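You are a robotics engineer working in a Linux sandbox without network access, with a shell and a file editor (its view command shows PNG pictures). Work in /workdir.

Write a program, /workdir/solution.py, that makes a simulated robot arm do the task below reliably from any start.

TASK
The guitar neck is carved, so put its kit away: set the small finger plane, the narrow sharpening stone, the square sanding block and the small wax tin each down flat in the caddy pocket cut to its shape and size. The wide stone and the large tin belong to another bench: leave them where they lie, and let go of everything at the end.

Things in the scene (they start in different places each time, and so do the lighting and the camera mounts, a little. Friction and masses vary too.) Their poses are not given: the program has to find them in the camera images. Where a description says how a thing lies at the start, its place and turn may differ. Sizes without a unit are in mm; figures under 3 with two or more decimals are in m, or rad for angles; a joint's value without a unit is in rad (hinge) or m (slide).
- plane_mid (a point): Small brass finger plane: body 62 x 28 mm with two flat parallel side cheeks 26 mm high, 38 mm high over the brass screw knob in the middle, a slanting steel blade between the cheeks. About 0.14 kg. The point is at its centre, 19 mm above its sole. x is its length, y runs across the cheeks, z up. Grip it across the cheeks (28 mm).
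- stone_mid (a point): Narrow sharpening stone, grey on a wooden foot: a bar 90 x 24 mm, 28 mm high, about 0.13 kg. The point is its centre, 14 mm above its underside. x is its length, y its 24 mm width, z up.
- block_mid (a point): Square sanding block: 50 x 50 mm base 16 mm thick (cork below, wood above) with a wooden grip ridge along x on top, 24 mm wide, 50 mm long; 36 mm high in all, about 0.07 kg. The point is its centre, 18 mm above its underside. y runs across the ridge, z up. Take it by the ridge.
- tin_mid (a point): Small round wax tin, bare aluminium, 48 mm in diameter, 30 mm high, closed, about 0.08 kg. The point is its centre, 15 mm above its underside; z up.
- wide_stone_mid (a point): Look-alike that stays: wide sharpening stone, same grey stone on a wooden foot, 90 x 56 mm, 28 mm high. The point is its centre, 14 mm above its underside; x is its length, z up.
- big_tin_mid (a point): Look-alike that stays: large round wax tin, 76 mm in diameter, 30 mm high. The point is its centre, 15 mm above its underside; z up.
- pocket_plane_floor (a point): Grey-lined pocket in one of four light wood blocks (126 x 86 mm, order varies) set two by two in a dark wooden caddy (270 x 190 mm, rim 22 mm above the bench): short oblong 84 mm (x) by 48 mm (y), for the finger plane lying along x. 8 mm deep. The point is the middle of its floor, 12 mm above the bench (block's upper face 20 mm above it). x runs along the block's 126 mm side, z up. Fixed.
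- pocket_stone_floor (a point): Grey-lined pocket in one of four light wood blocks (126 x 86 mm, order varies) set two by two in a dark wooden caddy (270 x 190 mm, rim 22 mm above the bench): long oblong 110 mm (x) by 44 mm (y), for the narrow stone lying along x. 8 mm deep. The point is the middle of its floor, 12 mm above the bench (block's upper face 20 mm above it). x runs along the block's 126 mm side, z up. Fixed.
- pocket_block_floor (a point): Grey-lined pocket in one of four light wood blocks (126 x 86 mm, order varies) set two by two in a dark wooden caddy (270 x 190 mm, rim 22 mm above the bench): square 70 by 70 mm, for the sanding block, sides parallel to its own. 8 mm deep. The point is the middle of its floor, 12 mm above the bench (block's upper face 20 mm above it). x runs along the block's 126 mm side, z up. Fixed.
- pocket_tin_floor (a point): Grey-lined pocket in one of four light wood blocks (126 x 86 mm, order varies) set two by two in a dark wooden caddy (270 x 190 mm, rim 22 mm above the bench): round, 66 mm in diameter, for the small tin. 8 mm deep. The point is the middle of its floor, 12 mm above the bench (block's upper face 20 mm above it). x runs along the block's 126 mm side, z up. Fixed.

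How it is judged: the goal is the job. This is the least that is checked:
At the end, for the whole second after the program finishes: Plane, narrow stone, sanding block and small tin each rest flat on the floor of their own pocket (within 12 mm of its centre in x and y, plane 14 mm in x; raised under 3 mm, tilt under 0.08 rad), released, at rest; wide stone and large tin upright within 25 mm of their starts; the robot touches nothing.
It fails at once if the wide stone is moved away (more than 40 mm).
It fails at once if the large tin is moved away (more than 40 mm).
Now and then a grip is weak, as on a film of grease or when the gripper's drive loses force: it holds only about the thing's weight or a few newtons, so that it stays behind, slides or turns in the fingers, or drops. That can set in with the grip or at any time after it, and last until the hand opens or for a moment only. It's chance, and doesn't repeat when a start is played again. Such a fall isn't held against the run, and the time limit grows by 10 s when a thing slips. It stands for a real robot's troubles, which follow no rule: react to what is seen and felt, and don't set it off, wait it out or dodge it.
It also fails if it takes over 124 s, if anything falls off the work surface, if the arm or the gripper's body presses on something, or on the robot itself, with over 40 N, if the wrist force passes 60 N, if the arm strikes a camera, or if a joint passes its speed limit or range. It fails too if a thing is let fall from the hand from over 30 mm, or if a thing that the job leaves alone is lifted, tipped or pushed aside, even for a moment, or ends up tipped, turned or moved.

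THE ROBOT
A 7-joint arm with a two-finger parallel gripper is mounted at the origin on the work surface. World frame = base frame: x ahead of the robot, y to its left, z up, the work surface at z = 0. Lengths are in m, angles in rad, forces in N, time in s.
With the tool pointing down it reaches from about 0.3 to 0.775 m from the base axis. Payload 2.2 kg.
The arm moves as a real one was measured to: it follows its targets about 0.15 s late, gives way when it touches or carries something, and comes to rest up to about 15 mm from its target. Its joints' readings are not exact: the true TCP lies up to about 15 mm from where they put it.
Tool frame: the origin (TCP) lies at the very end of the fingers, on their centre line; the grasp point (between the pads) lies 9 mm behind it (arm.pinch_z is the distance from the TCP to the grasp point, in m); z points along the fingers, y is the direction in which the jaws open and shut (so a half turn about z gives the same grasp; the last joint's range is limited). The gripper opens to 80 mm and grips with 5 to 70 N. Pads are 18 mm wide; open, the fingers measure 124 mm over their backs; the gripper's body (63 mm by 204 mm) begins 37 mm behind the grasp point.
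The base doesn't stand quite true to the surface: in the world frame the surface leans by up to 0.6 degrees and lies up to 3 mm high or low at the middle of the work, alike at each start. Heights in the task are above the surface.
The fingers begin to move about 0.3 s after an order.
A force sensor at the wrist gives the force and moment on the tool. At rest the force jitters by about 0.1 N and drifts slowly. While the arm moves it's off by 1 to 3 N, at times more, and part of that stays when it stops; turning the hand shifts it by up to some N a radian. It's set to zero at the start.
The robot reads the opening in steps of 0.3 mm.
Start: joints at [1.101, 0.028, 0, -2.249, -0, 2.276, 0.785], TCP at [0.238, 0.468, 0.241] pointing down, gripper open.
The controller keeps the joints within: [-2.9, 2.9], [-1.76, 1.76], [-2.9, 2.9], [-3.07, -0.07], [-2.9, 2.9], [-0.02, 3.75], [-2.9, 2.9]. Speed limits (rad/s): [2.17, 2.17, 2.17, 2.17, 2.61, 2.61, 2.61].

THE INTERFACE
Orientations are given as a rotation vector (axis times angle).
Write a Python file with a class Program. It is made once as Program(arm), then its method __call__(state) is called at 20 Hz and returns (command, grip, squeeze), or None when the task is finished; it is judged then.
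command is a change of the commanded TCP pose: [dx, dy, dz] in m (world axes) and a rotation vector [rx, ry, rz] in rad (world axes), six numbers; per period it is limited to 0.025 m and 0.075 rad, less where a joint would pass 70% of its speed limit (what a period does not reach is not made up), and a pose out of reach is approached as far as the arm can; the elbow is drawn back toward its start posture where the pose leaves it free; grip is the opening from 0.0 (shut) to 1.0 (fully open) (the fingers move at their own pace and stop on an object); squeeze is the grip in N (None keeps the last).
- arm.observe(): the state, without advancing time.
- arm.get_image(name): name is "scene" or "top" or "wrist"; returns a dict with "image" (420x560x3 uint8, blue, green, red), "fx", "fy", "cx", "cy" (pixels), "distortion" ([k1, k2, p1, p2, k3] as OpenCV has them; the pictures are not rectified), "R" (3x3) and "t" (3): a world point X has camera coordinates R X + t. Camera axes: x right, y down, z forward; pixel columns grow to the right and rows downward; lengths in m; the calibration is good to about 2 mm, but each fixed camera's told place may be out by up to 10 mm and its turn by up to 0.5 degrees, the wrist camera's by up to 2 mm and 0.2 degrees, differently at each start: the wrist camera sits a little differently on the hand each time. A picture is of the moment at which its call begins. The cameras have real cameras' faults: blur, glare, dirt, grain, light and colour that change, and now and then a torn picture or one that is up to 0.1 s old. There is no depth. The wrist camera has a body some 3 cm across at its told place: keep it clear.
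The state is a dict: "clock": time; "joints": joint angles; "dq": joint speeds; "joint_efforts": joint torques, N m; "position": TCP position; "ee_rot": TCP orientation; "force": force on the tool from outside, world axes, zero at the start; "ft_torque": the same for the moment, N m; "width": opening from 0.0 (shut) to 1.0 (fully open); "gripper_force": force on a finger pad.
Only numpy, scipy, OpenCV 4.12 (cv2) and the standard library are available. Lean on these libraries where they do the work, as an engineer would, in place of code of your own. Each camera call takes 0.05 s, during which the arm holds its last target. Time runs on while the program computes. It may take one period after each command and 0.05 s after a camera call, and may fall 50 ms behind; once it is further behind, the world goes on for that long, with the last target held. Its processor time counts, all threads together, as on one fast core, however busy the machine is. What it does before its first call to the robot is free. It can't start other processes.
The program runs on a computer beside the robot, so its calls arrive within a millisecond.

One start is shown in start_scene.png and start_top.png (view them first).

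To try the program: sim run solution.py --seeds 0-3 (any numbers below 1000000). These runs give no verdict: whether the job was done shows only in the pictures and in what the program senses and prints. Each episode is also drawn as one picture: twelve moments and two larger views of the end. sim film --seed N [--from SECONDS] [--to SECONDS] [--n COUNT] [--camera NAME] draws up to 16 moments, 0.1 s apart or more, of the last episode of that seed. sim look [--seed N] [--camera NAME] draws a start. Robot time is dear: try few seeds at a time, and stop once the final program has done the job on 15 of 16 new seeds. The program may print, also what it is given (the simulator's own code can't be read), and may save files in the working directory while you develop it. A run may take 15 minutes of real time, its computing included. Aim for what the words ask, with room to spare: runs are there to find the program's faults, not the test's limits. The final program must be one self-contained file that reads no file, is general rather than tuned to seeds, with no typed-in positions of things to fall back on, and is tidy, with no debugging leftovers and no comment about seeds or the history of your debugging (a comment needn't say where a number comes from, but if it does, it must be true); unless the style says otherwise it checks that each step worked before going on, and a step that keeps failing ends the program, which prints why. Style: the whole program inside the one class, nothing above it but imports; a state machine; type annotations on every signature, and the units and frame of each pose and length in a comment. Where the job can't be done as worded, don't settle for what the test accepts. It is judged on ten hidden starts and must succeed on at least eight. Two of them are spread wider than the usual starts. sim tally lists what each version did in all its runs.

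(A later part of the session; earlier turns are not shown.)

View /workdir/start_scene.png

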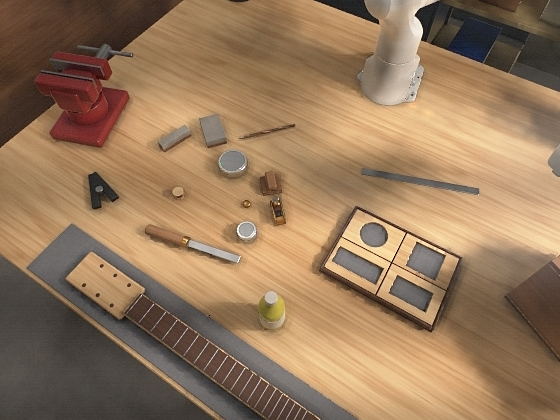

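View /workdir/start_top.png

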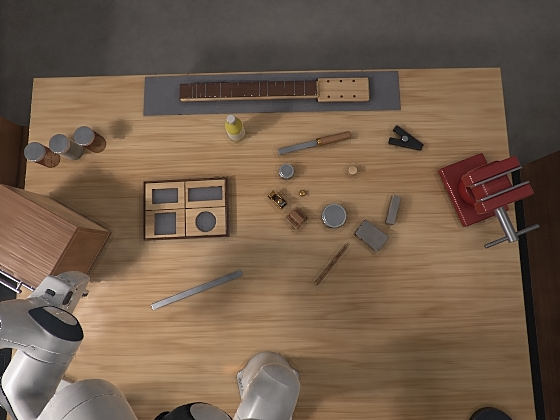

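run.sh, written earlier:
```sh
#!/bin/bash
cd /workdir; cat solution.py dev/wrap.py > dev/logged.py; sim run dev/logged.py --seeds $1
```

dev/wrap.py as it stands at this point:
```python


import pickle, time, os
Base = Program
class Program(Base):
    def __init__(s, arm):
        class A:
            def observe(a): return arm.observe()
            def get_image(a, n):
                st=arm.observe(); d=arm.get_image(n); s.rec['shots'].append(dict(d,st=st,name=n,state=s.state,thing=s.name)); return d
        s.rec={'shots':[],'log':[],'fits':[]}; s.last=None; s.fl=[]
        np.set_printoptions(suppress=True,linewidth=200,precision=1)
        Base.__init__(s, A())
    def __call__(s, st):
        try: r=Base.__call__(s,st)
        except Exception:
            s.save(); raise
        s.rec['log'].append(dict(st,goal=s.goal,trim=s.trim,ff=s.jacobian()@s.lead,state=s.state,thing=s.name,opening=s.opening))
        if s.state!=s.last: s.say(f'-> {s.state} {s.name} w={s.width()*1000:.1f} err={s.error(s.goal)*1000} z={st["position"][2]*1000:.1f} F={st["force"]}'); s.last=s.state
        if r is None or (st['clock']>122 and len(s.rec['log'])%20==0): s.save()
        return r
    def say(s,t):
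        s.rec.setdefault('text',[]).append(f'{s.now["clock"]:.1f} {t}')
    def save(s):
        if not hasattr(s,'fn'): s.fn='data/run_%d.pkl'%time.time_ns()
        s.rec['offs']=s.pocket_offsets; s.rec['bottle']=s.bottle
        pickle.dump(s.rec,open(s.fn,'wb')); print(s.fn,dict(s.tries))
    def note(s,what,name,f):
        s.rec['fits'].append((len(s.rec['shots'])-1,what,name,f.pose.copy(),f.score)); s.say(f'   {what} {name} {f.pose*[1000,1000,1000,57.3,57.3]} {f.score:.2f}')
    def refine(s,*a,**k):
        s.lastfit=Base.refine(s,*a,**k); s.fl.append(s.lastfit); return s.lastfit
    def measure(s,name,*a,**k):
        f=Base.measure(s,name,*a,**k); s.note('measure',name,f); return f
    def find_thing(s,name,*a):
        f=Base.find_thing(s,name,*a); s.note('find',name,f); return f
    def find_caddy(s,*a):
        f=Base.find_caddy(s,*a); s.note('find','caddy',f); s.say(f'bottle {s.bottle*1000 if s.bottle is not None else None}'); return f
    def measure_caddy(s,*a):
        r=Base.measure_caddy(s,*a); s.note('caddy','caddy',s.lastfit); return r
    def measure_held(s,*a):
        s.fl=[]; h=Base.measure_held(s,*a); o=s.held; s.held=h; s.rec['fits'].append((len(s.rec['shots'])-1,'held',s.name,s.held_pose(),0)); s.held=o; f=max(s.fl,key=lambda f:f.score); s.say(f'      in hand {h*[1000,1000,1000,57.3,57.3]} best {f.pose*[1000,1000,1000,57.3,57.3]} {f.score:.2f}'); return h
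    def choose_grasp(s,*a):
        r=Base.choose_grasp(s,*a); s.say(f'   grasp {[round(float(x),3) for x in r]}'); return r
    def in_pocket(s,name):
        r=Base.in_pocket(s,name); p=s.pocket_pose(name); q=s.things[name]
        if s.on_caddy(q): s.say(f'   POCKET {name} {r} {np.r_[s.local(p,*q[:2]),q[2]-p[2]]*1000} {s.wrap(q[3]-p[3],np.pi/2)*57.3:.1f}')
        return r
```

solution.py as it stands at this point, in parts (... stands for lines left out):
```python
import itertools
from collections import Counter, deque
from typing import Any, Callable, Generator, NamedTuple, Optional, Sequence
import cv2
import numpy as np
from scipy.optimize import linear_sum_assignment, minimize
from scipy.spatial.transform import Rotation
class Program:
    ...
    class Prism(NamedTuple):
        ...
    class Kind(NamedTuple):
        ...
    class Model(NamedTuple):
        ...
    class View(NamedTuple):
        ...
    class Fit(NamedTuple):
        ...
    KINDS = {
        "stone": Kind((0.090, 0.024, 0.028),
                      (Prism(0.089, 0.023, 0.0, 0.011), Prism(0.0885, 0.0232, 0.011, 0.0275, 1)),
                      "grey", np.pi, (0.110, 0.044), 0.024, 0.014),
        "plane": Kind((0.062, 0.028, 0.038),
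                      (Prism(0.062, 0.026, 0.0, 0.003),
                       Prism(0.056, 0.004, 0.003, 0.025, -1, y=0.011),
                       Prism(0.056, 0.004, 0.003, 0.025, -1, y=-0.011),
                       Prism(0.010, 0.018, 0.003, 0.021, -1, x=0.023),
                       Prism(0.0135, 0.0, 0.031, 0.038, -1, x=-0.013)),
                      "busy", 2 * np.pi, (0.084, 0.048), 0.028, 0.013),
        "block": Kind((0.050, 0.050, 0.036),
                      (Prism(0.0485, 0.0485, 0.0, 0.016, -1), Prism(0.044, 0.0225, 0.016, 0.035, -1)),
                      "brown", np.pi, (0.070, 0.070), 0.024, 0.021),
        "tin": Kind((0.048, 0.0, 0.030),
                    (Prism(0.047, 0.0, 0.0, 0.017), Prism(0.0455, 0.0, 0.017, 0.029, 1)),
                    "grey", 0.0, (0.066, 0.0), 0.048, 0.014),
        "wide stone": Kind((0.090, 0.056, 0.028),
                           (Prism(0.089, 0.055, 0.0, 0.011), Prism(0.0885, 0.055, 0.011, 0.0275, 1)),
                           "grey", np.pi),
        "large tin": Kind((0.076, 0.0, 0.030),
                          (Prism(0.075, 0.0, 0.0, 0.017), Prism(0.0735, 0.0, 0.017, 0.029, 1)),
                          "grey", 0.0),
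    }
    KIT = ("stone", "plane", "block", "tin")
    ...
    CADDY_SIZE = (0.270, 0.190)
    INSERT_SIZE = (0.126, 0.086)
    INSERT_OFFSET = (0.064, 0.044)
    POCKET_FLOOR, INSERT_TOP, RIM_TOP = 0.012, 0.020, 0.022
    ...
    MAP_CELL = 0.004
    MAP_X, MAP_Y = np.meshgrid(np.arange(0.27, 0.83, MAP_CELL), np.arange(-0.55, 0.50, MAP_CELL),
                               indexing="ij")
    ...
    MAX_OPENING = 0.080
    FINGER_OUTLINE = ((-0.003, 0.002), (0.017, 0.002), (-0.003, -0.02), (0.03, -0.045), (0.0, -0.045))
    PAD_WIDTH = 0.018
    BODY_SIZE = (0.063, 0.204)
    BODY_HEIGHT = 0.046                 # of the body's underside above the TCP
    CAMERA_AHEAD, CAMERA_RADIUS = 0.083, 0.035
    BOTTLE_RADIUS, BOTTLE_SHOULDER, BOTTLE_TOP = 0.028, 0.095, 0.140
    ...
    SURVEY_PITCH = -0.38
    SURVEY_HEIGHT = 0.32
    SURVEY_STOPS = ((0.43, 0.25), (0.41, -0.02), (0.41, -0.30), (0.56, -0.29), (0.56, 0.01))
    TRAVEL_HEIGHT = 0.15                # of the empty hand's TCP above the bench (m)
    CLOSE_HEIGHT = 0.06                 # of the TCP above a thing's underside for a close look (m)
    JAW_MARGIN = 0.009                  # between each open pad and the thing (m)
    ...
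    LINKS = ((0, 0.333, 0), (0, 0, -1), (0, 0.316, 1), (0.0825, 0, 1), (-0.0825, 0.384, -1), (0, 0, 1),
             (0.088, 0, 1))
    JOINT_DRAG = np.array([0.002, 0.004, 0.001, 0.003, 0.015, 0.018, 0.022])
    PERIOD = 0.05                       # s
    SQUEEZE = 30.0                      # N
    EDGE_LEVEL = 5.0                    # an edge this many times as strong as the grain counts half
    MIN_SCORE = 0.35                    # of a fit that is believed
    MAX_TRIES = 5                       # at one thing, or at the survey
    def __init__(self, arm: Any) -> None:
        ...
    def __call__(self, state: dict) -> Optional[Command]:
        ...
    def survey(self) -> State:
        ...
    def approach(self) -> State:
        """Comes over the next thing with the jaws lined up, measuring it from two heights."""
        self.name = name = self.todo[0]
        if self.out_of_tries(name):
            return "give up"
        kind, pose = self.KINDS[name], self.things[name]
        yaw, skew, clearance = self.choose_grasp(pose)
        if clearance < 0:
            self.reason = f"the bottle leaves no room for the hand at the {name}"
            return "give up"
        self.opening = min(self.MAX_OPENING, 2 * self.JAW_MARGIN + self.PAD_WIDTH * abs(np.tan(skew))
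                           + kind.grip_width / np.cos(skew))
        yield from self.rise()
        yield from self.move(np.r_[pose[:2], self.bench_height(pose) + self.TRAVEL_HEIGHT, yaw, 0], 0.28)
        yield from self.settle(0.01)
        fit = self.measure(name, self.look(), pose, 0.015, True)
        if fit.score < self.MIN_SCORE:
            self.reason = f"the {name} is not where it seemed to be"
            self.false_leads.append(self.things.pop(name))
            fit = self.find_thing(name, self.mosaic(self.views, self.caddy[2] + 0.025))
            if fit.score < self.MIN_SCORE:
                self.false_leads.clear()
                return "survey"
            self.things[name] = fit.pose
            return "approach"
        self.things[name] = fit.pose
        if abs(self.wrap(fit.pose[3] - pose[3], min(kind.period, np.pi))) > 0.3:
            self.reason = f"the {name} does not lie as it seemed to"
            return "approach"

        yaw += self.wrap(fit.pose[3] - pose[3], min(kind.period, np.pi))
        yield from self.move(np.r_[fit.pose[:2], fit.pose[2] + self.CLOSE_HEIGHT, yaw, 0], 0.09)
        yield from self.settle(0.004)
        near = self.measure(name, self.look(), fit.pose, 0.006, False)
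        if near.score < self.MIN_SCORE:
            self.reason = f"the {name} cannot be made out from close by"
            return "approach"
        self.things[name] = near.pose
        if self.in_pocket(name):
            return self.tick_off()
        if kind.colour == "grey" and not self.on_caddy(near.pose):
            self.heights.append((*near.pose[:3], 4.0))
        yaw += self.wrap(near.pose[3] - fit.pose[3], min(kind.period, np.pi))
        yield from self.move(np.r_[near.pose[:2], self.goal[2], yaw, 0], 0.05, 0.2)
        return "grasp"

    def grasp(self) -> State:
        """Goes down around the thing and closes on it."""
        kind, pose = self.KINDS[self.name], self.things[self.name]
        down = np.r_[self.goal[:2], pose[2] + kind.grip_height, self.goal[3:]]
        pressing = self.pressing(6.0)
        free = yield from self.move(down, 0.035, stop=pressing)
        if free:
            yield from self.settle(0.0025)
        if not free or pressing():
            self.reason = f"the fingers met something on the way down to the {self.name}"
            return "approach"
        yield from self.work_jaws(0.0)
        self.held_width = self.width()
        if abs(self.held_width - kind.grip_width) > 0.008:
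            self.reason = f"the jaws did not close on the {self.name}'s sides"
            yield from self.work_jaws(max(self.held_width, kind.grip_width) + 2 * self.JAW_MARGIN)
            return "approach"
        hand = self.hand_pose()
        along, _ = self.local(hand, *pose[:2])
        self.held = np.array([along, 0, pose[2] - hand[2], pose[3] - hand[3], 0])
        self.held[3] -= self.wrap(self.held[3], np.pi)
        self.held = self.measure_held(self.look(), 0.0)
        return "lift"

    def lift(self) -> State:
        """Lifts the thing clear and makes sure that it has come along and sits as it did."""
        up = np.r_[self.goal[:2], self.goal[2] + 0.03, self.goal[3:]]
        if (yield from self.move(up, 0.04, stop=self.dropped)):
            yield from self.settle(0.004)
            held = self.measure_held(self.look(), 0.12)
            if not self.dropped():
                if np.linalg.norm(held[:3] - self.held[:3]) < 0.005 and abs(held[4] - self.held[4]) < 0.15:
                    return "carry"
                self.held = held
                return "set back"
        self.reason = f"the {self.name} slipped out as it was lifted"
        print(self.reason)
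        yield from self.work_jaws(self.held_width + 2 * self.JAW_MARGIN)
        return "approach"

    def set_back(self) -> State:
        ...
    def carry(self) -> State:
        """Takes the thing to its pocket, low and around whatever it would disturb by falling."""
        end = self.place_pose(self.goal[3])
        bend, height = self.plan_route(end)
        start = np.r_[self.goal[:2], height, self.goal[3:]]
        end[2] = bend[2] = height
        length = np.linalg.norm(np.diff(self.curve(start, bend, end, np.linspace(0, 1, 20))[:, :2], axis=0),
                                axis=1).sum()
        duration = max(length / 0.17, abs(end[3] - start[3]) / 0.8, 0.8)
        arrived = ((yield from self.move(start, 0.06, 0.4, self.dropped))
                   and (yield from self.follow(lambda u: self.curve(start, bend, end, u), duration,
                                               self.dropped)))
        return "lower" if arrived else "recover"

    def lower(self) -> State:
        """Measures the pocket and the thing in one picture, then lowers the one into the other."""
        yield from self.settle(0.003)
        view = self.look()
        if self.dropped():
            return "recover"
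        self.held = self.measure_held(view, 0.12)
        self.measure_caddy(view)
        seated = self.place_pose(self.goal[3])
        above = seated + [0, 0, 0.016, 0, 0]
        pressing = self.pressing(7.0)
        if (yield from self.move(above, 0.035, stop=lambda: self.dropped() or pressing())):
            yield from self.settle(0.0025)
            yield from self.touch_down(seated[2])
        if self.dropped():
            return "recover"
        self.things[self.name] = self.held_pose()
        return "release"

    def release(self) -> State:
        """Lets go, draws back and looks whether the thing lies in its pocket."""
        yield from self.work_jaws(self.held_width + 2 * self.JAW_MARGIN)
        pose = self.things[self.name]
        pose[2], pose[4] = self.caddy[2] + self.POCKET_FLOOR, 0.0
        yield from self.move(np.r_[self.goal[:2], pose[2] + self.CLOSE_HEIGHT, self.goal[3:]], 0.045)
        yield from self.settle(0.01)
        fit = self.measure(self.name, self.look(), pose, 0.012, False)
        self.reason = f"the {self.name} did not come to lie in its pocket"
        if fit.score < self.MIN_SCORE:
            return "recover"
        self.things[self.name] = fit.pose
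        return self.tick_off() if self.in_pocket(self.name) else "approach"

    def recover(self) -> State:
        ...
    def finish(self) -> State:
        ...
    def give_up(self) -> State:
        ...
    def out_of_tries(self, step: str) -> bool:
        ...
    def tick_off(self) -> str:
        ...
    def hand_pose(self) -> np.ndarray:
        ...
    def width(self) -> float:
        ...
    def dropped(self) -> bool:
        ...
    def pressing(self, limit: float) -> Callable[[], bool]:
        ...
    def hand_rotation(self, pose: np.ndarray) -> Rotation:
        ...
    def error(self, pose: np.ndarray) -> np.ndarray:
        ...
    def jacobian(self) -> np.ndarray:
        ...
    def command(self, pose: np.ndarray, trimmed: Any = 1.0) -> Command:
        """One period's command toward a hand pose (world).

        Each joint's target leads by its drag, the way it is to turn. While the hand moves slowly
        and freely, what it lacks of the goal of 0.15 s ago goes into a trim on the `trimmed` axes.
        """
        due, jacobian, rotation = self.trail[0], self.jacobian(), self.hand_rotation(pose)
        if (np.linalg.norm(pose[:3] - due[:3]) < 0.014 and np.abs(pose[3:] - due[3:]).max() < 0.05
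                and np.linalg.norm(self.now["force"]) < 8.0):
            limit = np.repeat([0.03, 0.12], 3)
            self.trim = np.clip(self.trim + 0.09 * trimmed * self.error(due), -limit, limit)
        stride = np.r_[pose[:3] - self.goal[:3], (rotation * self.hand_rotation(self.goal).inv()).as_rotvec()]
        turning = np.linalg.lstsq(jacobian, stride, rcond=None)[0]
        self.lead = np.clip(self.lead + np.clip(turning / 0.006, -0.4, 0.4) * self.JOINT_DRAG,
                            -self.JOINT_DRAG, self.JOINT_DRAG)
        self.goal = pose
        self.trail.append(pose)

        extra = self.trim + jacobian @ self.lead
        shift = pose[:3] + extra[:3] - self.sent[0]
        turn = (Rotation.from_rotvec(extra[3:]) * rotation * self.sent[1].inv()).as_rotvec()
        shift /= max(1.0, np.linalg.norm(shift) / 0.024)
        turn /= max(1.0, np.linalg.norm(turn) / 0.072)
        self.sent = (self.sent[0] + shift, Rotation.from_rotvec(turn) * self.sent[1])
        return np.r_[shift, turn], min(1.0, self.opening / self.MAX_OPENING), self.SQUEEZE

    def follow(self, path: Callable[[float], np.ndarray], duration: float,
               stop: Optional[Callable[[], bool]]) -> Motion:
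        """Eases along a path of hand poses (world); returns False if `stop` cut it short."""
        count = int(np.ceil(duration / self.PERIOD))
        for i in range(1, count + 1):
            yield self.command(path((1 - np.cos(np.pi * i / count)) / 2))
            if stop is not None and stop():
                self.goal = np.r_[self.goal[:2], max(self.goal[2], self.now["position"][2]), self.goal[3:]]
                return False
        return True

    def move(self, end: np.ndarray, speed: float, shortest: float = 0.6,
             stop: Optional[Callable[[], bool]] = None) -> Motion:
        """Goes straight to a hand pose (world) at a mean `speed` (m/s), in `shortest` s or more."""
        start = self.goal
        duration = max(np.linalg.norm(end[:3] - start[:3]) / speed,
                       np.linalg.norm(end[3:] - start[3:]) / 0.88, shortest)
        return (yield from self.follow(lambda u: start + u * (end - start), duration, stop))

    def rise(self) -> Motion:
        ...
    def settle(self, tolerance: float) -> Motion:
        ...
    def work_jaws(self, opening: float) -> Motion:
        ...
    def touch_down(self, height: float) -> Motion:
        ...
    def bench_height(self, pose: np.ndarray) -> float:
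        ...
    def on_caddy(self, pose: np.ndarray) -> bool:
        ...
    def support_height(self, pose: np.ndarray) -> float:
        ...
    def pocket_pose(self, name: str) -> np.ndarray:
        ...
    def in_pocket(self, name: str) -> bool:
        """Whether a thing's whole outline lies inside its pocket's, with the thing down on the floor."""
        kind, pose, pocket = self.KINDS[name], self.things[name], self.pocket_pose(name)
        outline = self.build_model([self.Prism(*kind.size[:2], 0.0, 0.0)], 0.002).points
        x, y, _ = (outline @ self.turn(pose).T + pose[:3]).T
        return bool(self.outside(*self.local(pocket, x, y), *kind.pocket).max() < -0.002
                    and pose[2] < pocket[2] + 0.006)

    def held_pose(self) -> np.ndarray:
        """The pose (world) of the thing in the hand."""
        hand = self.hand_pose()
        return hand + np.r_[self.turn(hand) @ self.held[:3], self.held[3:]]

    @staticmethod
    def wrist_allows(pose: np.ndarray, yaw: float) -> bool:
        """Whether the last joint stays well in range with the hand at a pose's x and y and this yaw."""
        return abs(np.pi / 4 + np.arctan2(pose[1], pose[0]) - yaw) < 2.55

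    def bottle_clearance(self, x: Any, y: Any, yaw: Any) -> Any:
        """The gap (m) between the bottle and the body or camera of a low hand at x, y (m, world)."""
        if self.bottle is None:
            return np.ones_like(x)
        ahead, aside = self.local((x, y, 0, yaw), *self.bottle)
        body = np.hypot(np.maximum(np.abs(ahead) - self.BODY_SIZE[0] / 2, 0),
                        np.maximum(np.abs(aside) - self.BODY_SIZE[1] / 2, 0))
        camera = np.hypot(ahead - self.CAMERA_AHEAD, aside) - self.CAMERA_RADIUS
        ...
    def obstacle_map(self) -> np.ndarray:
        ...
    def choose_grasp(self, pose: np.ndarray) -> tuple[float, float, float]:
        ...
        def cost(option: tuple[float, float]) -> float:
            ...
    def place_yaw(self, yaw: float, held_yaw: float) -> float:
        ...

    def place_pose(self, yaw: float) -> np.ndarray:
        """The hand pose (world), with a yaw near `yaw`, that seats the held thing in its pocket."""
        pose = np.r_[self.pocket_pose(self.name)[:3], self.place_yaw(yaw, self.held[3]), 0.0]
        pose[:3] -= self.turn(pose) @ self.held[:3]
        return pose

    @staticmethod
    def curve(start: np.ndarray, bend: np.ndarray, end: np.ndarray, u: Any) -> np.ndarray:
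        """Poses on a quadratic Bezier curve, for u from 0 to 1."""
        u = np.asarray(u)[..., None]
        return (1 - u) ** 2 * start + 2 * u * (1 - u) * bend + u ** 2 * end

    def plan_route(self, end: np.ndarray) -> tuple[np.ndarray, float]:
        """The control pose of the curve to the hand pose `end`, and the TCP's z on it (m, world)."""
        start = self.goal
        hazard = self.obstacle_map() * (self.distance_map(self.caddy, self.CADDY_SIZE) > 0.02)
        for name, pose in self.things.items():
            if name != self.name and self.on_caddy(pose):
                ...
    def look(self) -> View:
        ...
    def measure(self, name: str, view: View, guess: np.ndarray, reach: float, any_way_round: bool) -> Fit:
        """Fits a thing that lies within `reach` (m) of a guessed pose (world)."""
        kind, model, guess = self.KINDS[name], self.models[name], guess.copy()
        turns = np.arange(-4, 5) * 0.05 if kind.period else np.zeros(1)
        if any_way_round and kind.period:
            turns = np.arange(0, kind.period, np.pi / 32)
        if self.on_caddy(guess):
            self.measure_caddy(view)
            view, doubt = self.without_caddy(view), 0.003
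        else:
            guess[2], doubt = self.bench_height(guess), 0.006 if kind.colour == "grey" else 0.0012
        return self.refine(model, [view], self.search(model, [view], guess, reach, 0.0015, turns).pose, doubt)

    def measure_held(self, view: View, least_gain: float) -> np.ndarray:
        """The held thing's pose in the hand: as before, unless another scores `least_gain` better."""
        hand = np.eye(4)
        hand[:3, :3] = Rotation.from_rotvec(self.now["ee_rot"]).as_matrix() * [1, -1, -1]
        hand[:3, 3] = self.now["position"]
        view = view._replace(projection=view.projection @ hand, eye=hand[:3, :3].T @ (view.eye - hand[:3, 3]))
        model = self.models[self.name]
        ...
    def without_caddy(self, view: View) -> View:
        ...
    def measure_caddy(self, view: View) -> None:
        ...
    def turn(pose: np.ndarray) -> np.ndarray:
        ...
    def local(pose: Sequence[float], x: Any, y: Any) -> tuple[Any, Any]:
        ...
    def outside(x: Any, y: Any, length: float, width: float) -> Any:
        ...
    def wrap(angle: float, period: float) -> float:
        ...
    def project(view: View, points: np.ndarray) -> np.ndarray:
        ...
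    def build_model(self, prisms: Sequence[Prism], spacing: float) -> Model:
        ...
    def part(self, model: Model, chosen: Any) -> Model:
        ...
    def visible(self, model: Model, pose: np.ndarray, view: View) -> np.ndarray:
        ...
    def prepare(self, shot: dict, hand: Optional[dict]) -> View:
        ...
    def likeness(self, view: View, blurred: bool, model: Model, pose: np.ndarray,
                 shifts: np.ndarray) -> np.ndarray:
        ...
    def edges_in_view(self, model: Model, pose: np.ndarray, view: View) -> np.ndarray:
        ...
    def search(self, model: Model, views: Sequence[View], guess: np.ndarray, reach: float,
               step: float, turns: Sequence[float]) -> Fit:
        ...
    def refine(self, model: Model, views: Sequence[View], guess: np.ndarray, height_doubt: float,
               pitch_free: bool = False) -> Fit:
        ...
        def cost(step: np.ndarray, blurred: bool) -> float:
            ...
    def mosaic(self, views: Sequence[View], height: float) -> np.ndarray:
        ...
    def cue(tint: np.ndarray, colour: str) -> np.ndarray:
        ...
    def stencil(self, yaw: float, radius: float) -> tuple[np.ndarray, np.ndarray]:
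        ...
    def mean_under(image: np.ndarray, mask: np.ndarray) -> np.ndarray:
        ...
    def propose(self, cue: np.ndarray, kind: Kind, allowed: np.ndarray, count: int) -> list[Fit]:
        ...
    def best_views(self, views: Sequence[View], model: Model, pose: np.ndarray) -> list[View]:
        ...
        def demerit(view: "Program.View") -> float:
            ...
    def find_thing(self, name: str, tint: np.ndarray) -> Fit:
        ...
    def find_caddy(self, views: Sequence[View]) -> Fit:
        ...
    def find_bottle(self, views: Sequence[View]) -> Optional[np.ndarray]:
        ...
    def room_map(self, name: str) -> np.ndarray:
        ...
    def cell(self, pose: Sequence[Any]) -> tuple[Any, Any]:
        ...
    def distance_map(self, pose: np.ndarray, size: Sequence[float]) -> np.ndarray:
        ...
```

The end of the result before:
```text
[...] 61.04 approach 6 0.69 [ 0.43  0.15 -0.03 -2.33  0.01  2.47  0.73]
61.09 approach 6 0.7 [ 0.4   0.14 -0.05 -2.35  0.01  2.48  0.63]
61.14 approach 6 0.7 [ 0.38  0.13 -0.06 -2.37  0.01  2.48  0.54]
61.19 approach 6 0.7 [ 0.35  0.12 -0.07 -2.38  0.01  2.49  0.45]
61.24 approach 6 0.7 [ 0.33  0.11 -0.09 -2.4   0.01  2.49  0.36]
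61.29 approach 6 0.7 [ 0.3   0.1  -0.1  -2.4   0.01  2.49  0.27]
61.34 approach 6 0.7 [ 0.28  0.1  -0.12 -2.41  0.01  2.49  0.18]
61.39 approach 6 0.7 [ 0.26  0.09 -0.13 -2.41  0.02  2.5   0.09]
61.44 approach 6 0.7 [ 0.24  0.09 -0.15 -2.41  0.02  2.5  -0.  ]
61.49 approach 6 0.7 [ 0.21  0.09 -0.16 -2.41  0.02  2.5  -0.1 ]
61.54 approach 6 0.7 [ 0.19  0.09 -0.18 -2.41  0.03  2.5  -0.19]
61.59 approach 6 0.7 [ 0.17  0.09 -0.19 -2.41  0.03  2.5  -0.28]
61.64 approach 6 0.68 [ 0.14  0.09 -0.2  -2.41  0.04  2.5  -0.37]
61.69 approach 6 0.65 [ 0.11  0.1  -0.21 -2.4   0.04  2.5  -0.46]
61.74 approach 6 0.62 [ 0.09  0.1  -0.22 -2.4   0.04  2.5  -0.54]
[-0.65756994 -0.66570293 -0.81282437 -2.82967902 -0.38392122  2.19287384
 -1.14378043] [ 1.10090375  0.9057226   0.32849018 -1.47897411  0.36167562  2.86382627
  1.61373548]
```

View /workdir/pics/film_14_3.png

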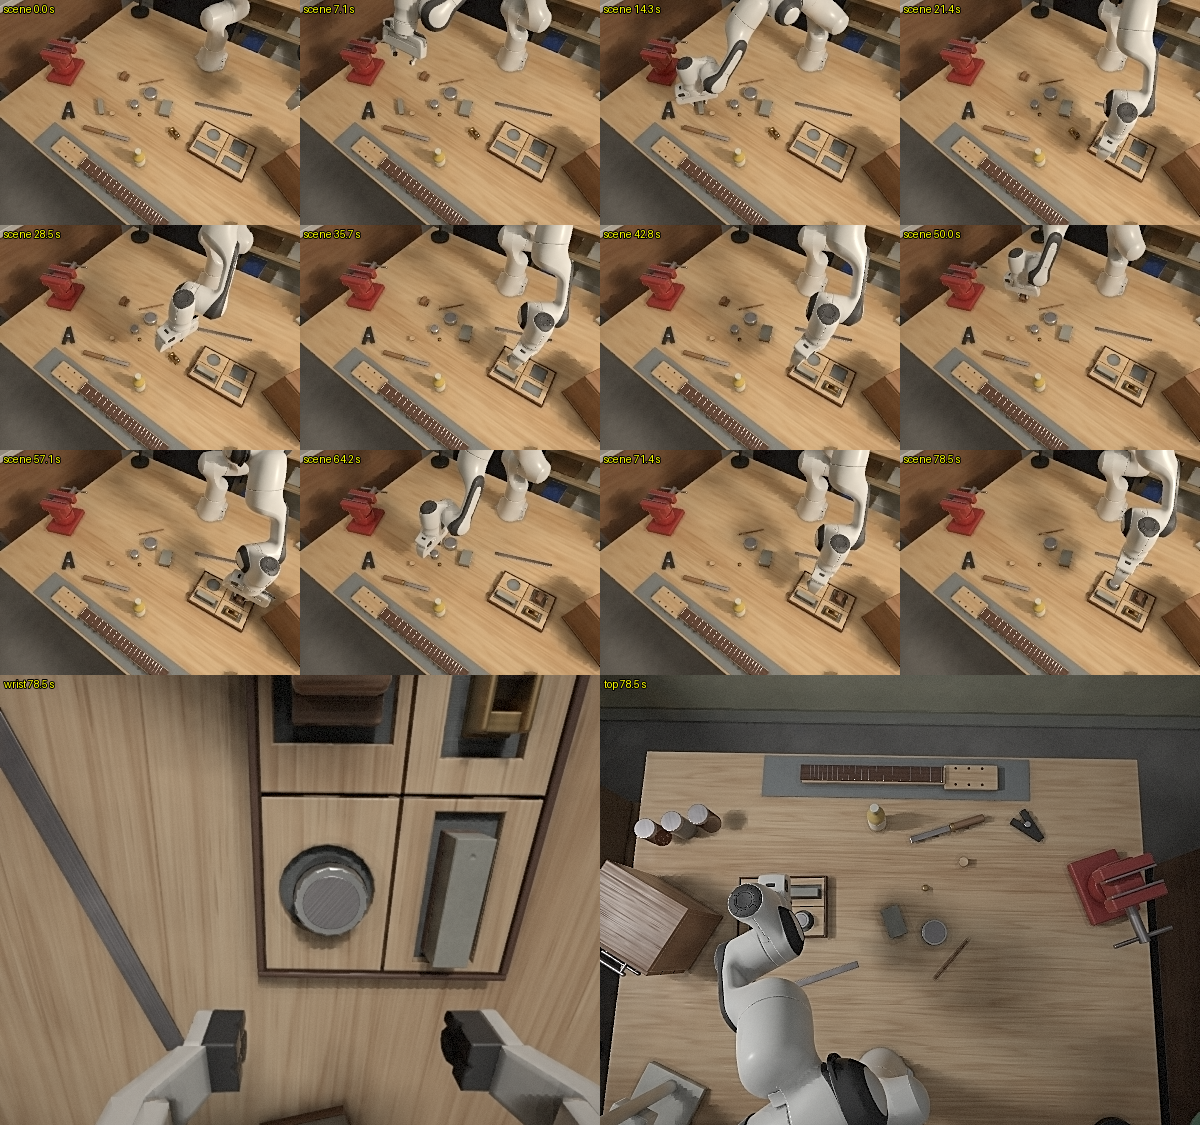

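```bash
cd /workdir; python3 - <<'E'
exec(open('dev/ed.py').read())
rep('''            limit = np.repeat([0.03, 0.12], 3)
            self.trim = np.clip(self.trim + 0.09 * trimmed * self.error(due), -limit, limit)
''','''            error, slack, limit = self.error(due), np.repeat([0.0008, 0.006], 3), np.repeat([0.03, 0.12], 3)
            error -= np.clip(error, -slack, slack)
            self.trim = np.clip(self.trim + 0.1 * trimmed * error, -limit, limit)
''')
rep('''        duration = max(np.linalg.norm(end[:3] - start[:3]) / speed,
                       np.linalg.norm(end[3:] - start[3:]) / 0.88, shortest)
''','''        duration = max(np.linalg.norm(end[:3] - start[:3]) / speed, self.turning_time(start, end), shortest)
''')
rep("abs(end[3] - start[3]) / 0.8, 0.8)","self.turning_time(start, end), 0.8)")
rep('''    def follow(''','''    @staticmethod
    def turning_time(start: np.ndarray, end: np.ndarray) -> float:
        """The time (s) that the hand and the last joint need to turn between two hand poses."""
        swing = np.arctan2(end[1], end[0]) - np.arctan2(start[1], start[0])
        return max(np.linalg.norm(end[3:] - start[3:]) / 0.88, abs(end[3] - start[3] - swing) / 0.95)

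    def follow(''')
rep('''            yield from self.settle(0.0025)
            yield from self.touch''','''            yield from self.settle(0.004)
            yield from self.touch''')
rep('''            yield from self.settle(0.0025)
        if not free''','''            yield from self.settle(0.003)
        if not free''')
rep('''        self.held = self.measure_held(view, 0.12)
        self.measure_caddy(view)
''','''        self.measure_caddy(view)
        self.held = self.measure_held(self.without_caddy(view), 0.12)
''')
between('''        if self.on_caddy(guess):
            self.measure_caddy''','    def measure_held','''        if self.on_caddy(guess):
            self.measure_caddy(view)
            view, doubt = self.without_caddy(view), 0.001
            heights = self.caddy[2] + np.array([self.POCKET_FLOOR, self.POCKET_FLOOR + 0.005])
        else:
            heights, doubt = [self.bench_height(guess)], 0.006 if kind.colour == "grey" else 0.0012
        for guess[2] in heights:
            fit = self.refine(model, [view], self.search(model, [view], guess, reach, 0.0015, turns).pose, doubt)
            if self.in_pocket(name, fit.pose):
                break
            doubt = 0.005
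        return fit

''')
between('    def in_pocket','    def held_pose','''    def in_pocket(self, name: str, pose: np.ndarray) -> bool:
        """Whether a thing at a pose (world) is clear of its pocket's walls all round, and so on the floor."""
        kind = self.KINDS[name]
        outline = self.build_model([self.Prism(*kind.size[:2], 0.0, 0.0)], 0.002).points
        x, y, _ = (outline @ self.turn(pose).T + pose[:3]).T
        return bool(self.outside(*self.local(self.pocket_pose(name), x, y), *kind.pocket).max() < -0.003)

''')
rep("if self.in_pocket(name):","if self.in_pocket(name, near.pose):")
rep("self.in_pocket(self.name)","self.in_pocket(self.name, fit.pose)")
rep('''        pose[2], pose[4] = self.caddy[2] + self.POCKET_FLOOR, 0.0
''','''        pose[2], pose[4] = self.caddy[2] + self.POCKET_FLOOR, 0.0
''')
save()
w=open('/workdir/dev/wrap.py').read()
w=w.replace("def in_pocket(s,name):","def in_pocket(s,name,q):").replace("Base.in_pocket(s,name)","Base.in_pocket(s,name,q)").replace("; q=s.things[name]","")
open('/workdir/dev/wrap.py','w').write(w)
E
dev/run.sh 0-1;  dev/run.sh 6-7; for f in $(ls data/run_* | tail -4); do python3 dev/show.py $f | grep -E "find|bottle|grasp \[|POCKET|measure|in hand" | uniq; cp m.png ${f%.pkl}.png; done
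```

```text
seed 0: ran (43.35 s, 1.3 s of it while the program computed)
  peaks (forces smoothed over 0.04 s; joint_speed as a share of its limit): {'wrist_N': 2.8, 'joint_speed': 0.54}
  printed:
    giving up: the caddy was not found
    data/run_1799221987872656914.pkl {'survey': 6}
seed 1: ran (85.17 s, 1.52 s of it while the program computed)
  peaks (forces smoothed over 0.04 s; joint_speed as a share of its limit): {'wrist_N': 4.91, 'joint_speed': 0.6}
  printed:
    the stone slipped out as it was lifted
    the kit is put away
    data/run_1799222046709049501.pkl {'survey': 1, 'stone': 2, 'plane': 1, 'block': 1, 'tin': 1}
seed 0 drawn, picture: /workdir/pics/film_16_0.png
seed 1 drawn, picture: /workdir/pics/film_16_1.png
2 run
seed 6: ran (75.07 s, 1.92 s of it while the program computed)
  peaks (forces smoothed over 0.04 s; joint_speed as a share of its limit): {'wrist_N': 4.39, 'joint_speed': 0.63}
  printed:
    the kit is put away
    data/run_1799222138712293025.pkl {'survey': 1, 'stone': 1, 'plane': 1, 'block': 1, 'tin': 1}
seed 7: ran (78.74 s, 1.54 s of it while the program computed)
  peaks (forces smoothed over 0.04 s; joint_speed as a share of its limit): {'wrist_N': 4.19, 'joint_speed': 0.54}
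  printed:
    the kit is put away
    data/run_1799222142644364765.pkl {'survey': 1, 'stone': 1, 'plane': 1, 'block': 1, 'tin': 1}
seed 6 drawn, picture: /workdir/pics/film_18_6.png
seed 7 drawn, picture: /workdir/pics/film_18_7.png
2 run
8.3    find caddy [ 547.9 -350.   -11.5  141.9    0. ] 0.15
8.3 bottle [750.  58.]
16.7    find caddy [ 547.9 -349.9  -10.4  142.     0. ] 0.16
16.7 bottle [750.  58.]
25.0    find caddy [ 547.7 -350.2  -10.1  142.1    0. ] 0.16
25.0 bottle [750.  58.]
33.4    find caddy [ 547.6 -350.3   -9.   142.4    0. ] 0.16
33.4 bottle [750.  58.]
41.7    find caddy [ 547.6 -350.3   -9.2  142.3    0. ] 0.16
41.7 bottle [750.  58.]
8.3    find caddy [423.1 275.6   4.  102.    0. ] 0.79
8.3 bottle [766.  38.]
8.3    find wide stone [ 397.5 -353.3    4.2   63.1    0. ] 1.48
8.3    find large tin [574.9 -47.4   6.7   0.    0. ] 1.59
8.3    find tin [534.   33.7   7.5   2.6   0. ] 1.63
8.3    find stone [ 644.  -259.8    2.2   36.7    0. ] 1.59
8.3    find plane [ 544.5 -220.7    3.5  434.     0. ] 0.80
8.3    find block [ 481.3 -403.8    2.4    8.9    0. ] 1.26
8.3    grasp [0.64, 0.0, 0.191]
11.5    measure stone [ 644.5 -260.6    6.8   37.4    0. ] 1.23
12.9    measure stone [ 645.8 -258.8    6.3   37.5    0. ] 1.27
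15.3       in hand [ -0.3   1.3 -14.8   0.1   1.9] best [ -0.3   1.3 -14.8   0.1   1.9] 1.18
17.1    grasp [0.655, 0.0, 0.189]
18.7    measure stone [ 649.6 -259.4    6.8   36.3    0. ] 1.20
20.2    measure stone [ 651.2 -257.2    6.6   36.4    0. ] 1.27
22.7       in hand [ -0.    1.6 -14.    0.2   1.7] best [ -0.    1.6 -14.    0.2   1.7] 1.16
24.0       in hand [ -0.    1.6 -14.    0.2   1.7] best [ -0.3   1.7 -14.7  -0.4   1.8] 1.10
29.0       in hand [ -0.    1.6 -14.    0.2   1.7] best [ -0.9   1.2 -15.4   0.1   2.1] 0.79
32.9    POCKET stone True [ 0.4 -2.5  0.2] -0.7
32.9    measure stone [451.7 347.9  18.1 101.1   0. ] 0.70
32.9    POCKET stone True [ 0.4 -2.5  0.2] -0.7
32.9    grasp [1.29, 0.0, 0.204]
36.2    measure plane [ 545.4 -222.4    6.3  432.1    0. ] 0.79
37.7    measure plane [ 546.3 -221.5    6.   432.2    0. ] 0.84
40.2       in hand [ -2.4   0.9 -18.3 362.4   1.2] best [ -2.4   0.9 -18.3 362.4   1.2] 0.64
41.5       in hand [ -2.4   0.9 -18.3 362.4   1.2] best [ -2.4   0.9 -18.5 362.1   0.9] 0.66
45.3       in hand [ -2.4   0.9 -18.3 362.4   1.2] best [ -3.5   0.8 -18.8 362.1   3.4] 0.58
49.7    POCKET plane True [ 1.4 -0.1  0.1] -1.6
49.7    measure plane [477.2 223.3  18.  460.5   0. ] 0.76
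49.7    POCKET plane True [ 1.4 -0.1  0.1] -1.6
49.7    grasp [0.155, 0.0, 0.403]
53.2    measure block [ 484.3 -407.6    6.     8.5    0. ] 0.77
54.6    measure block [ 484.9 -407.6    3.8    8.5    0. ] 0.83
56.9       in hand [  0.9   1.2 -21.4  -0.1   0.1] best [  0.9   1.2 -21.4  -0.1   0.1] 0.77
58.2       in hand [  0.9   1.2 -21.4  -0.1   0.1] best [  1.3   1.3 -21.3  -0.   -0.5] 0.94
62.8       in hand [  0.9   1.2 -21.4  -0.1   0.1] best [  1.3   1.4 -21.9  -0.3  -1.2] 0.97
66.9    POCKET block True [ 0.  -0.4  0.8] 0.2
66.9    measure block [393.2 204.   17.7  12.3   0. ] 0.79
66.9    POCKET block True [ 0.  -0.4  0.8] 0.2
66.9    grasp [1.798, 0.0, 0.098]
70.2    measure tin [531.3  33.7   8.3  -1.2   0. ] 0.96
71.5    measure tin [531.4  35.5   6.9  -1.4   0. ] 0.95
74.0       in hand [ -0.4   1.  -16.3  -0.   -1.5] best [  -0.4    1.   -16.3 -183.    -1.5] 0.91
75.2       in hand [ -0.6   0.8 -16.5   0.    1.8] best [ -0.6   0.8 -16.5   0.6   1.8] 0.83
78.4       in hand [ -0.8   1.1 -16.5   0.    1.7] best [ -0.8   1.1 -16.5   1.1   1.7] 0.75
83.2    POCKET tin True [-0.1 -1.6  0.9] 0.1
83.2    measure tin [364.1 330.   19.2 101.9   0. ] 0.68
83.2    POCKET tin True [-0.1 -1.6  0.9] 0.1
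8.3    find caddy [434.8 284.7   7.1  85.3   0. ] 0.85
8.3 bottle [750.  54.]
8.3    find wide stone [ 596.1 -155.9    6.    64.4    0. ] 1.45
8.3    find large tin [ 475.  -353.     5.8    0.     0. ] 1.55
8.3    find tin [567.2  63.5   8.5   2.    0. ] 1.53
8.3    find stone [ 590.5 -358.3    2.7   44.6    0. ] 1.45
8.3    find plane [ 470.6 -207.8    4.5   14.2    0. ] 0.79
8.3    find block [660.8  75.1  -0.5 250.5   0. ] 0.71
8.3    grasp [0.778, 0.0, 0.305]
12.0    measure stone [ 592.9 -358.9    7.7   44.7    0. ] 1.07
13.4    measure stone [ 594.6 -357.2    7.5   44.7    0. ] 1.07
15.8       in hand [  0.3  -0.3 -14.8   0.3   2.3] best [  0.3  -0.3 -14.8   0.3   2.3] 1.02
17.1       in hand [  0.3  -0.3 -14.8   0.3   2.3] best [  0.1  -0.3 -14.7   0.5   2.6] 0.97
22.4       in hand [  0.3  -0.3 -14.8   0.3   2.3] best [ -0.3  -0.5 -15.9  -0.4   2.2] 0.80
26.4    POCKET stone True [1.7 5.7 0.2] -1.1
26.4    measure stone [386.9 356.7  19.3  84.6   0. ] 0.49
26.4    POCKET stone True [1.7 5.7 0.2] -1.1
26.4    grasp [0.248, 0.0, 0.25]
29.6    measure plane [ 474.3 -206.6    6.7   15.2    0. ] 0.73
31.0    measure plane [ 477.5 -205.4    5.8   15.4    0. ] 0.70
33.5       in hand [ -1.2  -0.7 -16.4   0.4  -3. ] best [ -1.2  -0.7 -16.4   0.4  -3. ] 0.53
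34.8       in hand [ -1.2  -0.7 -16.4   0.4  -3. ] best [ -2.7  -0.8 -17.8  -0.3  -0.2] 0.54
38.4       in hand [ -1.2  -0.7 -16.4   0.4  -3. ] best [  2.1  -0.6 -13.5   0.4  -8.9] 0.56
42.9    POCKET plane True [-4.7 -1.1  0.2] -1.3
42.9    measure plane [384.2 222.   18.3  84.3   0. ] 0.75
42.9    POCKET plane True [-4.7 -1.1  0.2] -1.3
42.9    grasp [0.531, -0.7, 0.002]
45.3    measure block [659.9  72.3   6.8 250.    0. ] 0.51
46.6    measure block [659.7  74.3   5.9 250.3   0. ] 0.42
49.1       in hand [  0.7   0.4 -21.9 185.4   4.7] best [  0.7   0.4 -21.9 185.4   4.7] 0.46
50.4       in hand [  2.2  -1.  -21.  190.9   6.3] best [  2.2  -1.  -21.  190.9   6.3] 0.65
53.8       in hand [  1.6  -1.1 -19.4 190.6   1.3] best [  1.6  -1.1 -19.4 190.6   1.3] 0.59
58.8    POCKET block True [-0.8 -1.8  2.1] 0.2
58.8    measure block [482.8 344.8  21.7 175.9   0. ] 0.64
58.8    POCKET block True [-0.8 -1.8  2.1] 0.2
58.8    grasp [-0.932, 0.0, 0.066]
61.4    measure tin [566.5  62.6   7.6   4.1   0. ] 0.88
62.7    measure tin [567.5  63.6   7.5  10.2   0. ] 0.79
65.1       in hand [ -1.6  -1.1 -15.6   0.    1.2] best [ -1.6  -1.1 -15.6   2.2   1.2] 0.82
66.4       in hand [ -1.6  -1.1 -15.6   0.    1.2] best [ -1.3  -0.9 -15.2  -0.4   1. ] 0.76
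68.6       in hand [ -1.6  -1.1 -15.6   0.    1.2] best [ -1.1  -1.  -14.3  -1.4   1.3] 0.65
73.0    POCKET tin True [-0.8 -0.7  0.6] -16.4
73.0    measure tin [473.3 216.3  19.2 -20.6   0. ] 0.63
73.0    POCKET tin True [-0.8 -0.7  0.6] -16.4
8.3    find caddy [505.6 311.2   7.8  81.1   0. ] 0.93
8.3 bottle [770.  -2.]
8.3    find wide stone [336.  -53.5   1.5  87.5   0. ] 1.57
8.3    find large tin [654.8 -64.1   8.    1.2   0. ] 1.60
8.3    find tin [ 531.3 -273.4    4.3    1.3    0. ] 1.69
8.3    find stone [ 627.8 -208.3   -1.7  146.9    0. ] 1.58
8.3    find plane [549.2 -38.8   2.1 234.9   0. ] 0.85
8.3    find block [ 388.4 -468.8    5.4   70.8    0. ] 1.05
8.3    grasp [-0.577, 0.0, 0.12]
11.3    measure stone [ 629.3 -211.6    7.   147.4    0. ] 1.26
12.9    measure stone [ 630.3 -210.3    6.   147.6    0. ] 1.28
15.4       in hand [ -0.1   0.3 -14.  180.3   0.1] best [ -0.1   0.3 -14.  180.3   0.1] 1.13
16.7       in hand [ -0.1   0.3 -14.  180.3   0.1] best [ -0.2   0.4 -14.4 180.1   0.2] 1.16
21.7       in hand [ -0.1   0.3 -14.  180.3   0.1] best [ -0.7   0.2 -15.1 180.   -0.6] 0.86
25.8    POCKET stone True [-0.1 -1.7 -0.2] -1.1
25.8    measure stone [557.6 369.5  19.2 259.9   0. ] 0.79
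25.8    POCKET stone True [-0.1 -1.7 -0.2] -1.1
25.8    grasp [0.957, 0.0, 0.11]
28.6    measure plane [550.1 -38.2   6.1 237.6   0. ] 0.70
30.1    measure plane [550.7 -35.5   6.5 237.3   0. ] 0.84
32.6       in hand [ -1.2   1.2 -13.3 180.2  -1.2] best [ -1.2   1.2 -13.3 180.2  -1.2] 0.59
33.8       in hand [ -1.2   1.2 -13.3 180.2  -1.2] best [ -1.7   1.1 -13.6 180.   -1.4] 0.46
36.5       in hand [ -1.2   1.2 -13.3 180.2  -1.2] best [  0.2   1.3 -12.2 179.3  -0.6] 0.44
40.7    POCKET plane True [-1.  -2.1  0.7] -0.0
40.7    measure plane [539.7 242.   19.2 261.4   0. ] 0.78
40.7    POCKET plane True [-1.  -2.1  0.7] -0.0
40.7    grasp [1.236, 0.0, 0.463]
44.6    measure block [ 387.7 -472.7    4.5   70.2    0. ] 0.91
45.9    measure block [ 389.3 -471.8    3.5   70.     0. ] 1.01
48.2       in hand [  1.    0.8 -21.7  -0.4   0.8] best [  1.    0.8 -21.7  -0.4   0.8] 0.95
49.5       in hand [  1.    0.8 -21.7  -0.4   0.8] best [  0.9   0.7 -21.8  -0.4   0.9] 0.96
55.5       in hand [  1.    0.8 -21.7  -0.4   0.8] best [  0.7   0.9 -22.4  -0.1   0.2] 0.97
59.6    POCKET block True [ 1.  -1.8  0.5] 0.5
59.6    measure block [469.9 385.4  21.6  81.6   0. ] 1.00
59.6    POCKET block True [ 1.  -1.8  0.5] 0.5
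59.6    grasp [1.668, 0.0, 0.242]
63.2    measure tin [ 530.2 -271.    12.1    6.8    0. ] 1.08
64.5    measure tin [ 531.4 -271.1    7.1    9.     0. ] 1.07
67.1       in hand [ -1.9   0.4 -17.7  -0.    3.2] best [ -1.9   0.4 -17.7  -1.2   3.2] 1.06
68.3       in hand [ -1.9   0.4 -17.7  -0.    3.2] best [ -2.1   0.4 -18.2  -0.6   3.2] 1.03
72.6       in hand [ -1.9   0.4 -17.7  -0.    3.2] best [ -2.2   0.5 -18.    0.4   3.2] 0.85
76.7    POCKET tin True [ 1.1 -1.8  0.2] 1.3
76.7    measure tin [451.1 257.9  18.8  82.6   0. ] 0.65
76.7    POCKET tin True [ 1.1 -1.8  0.2] 1.3
Traceback (most recent call last):
  File "/workdir/dev/show.py", line 26, in <module>
    cv2.imwrite('m.png',np.vstack([np.hstack(L[i:i+6]) for i in range(0,len(L),6)]))
                        ~~~~~~~~~^^^^^^^^^^^^^^^^^^^^^^^^^^^^^^^^^^^^^^^^^^^^^^^^^^
ValueError: need at least one array to concatenate
```

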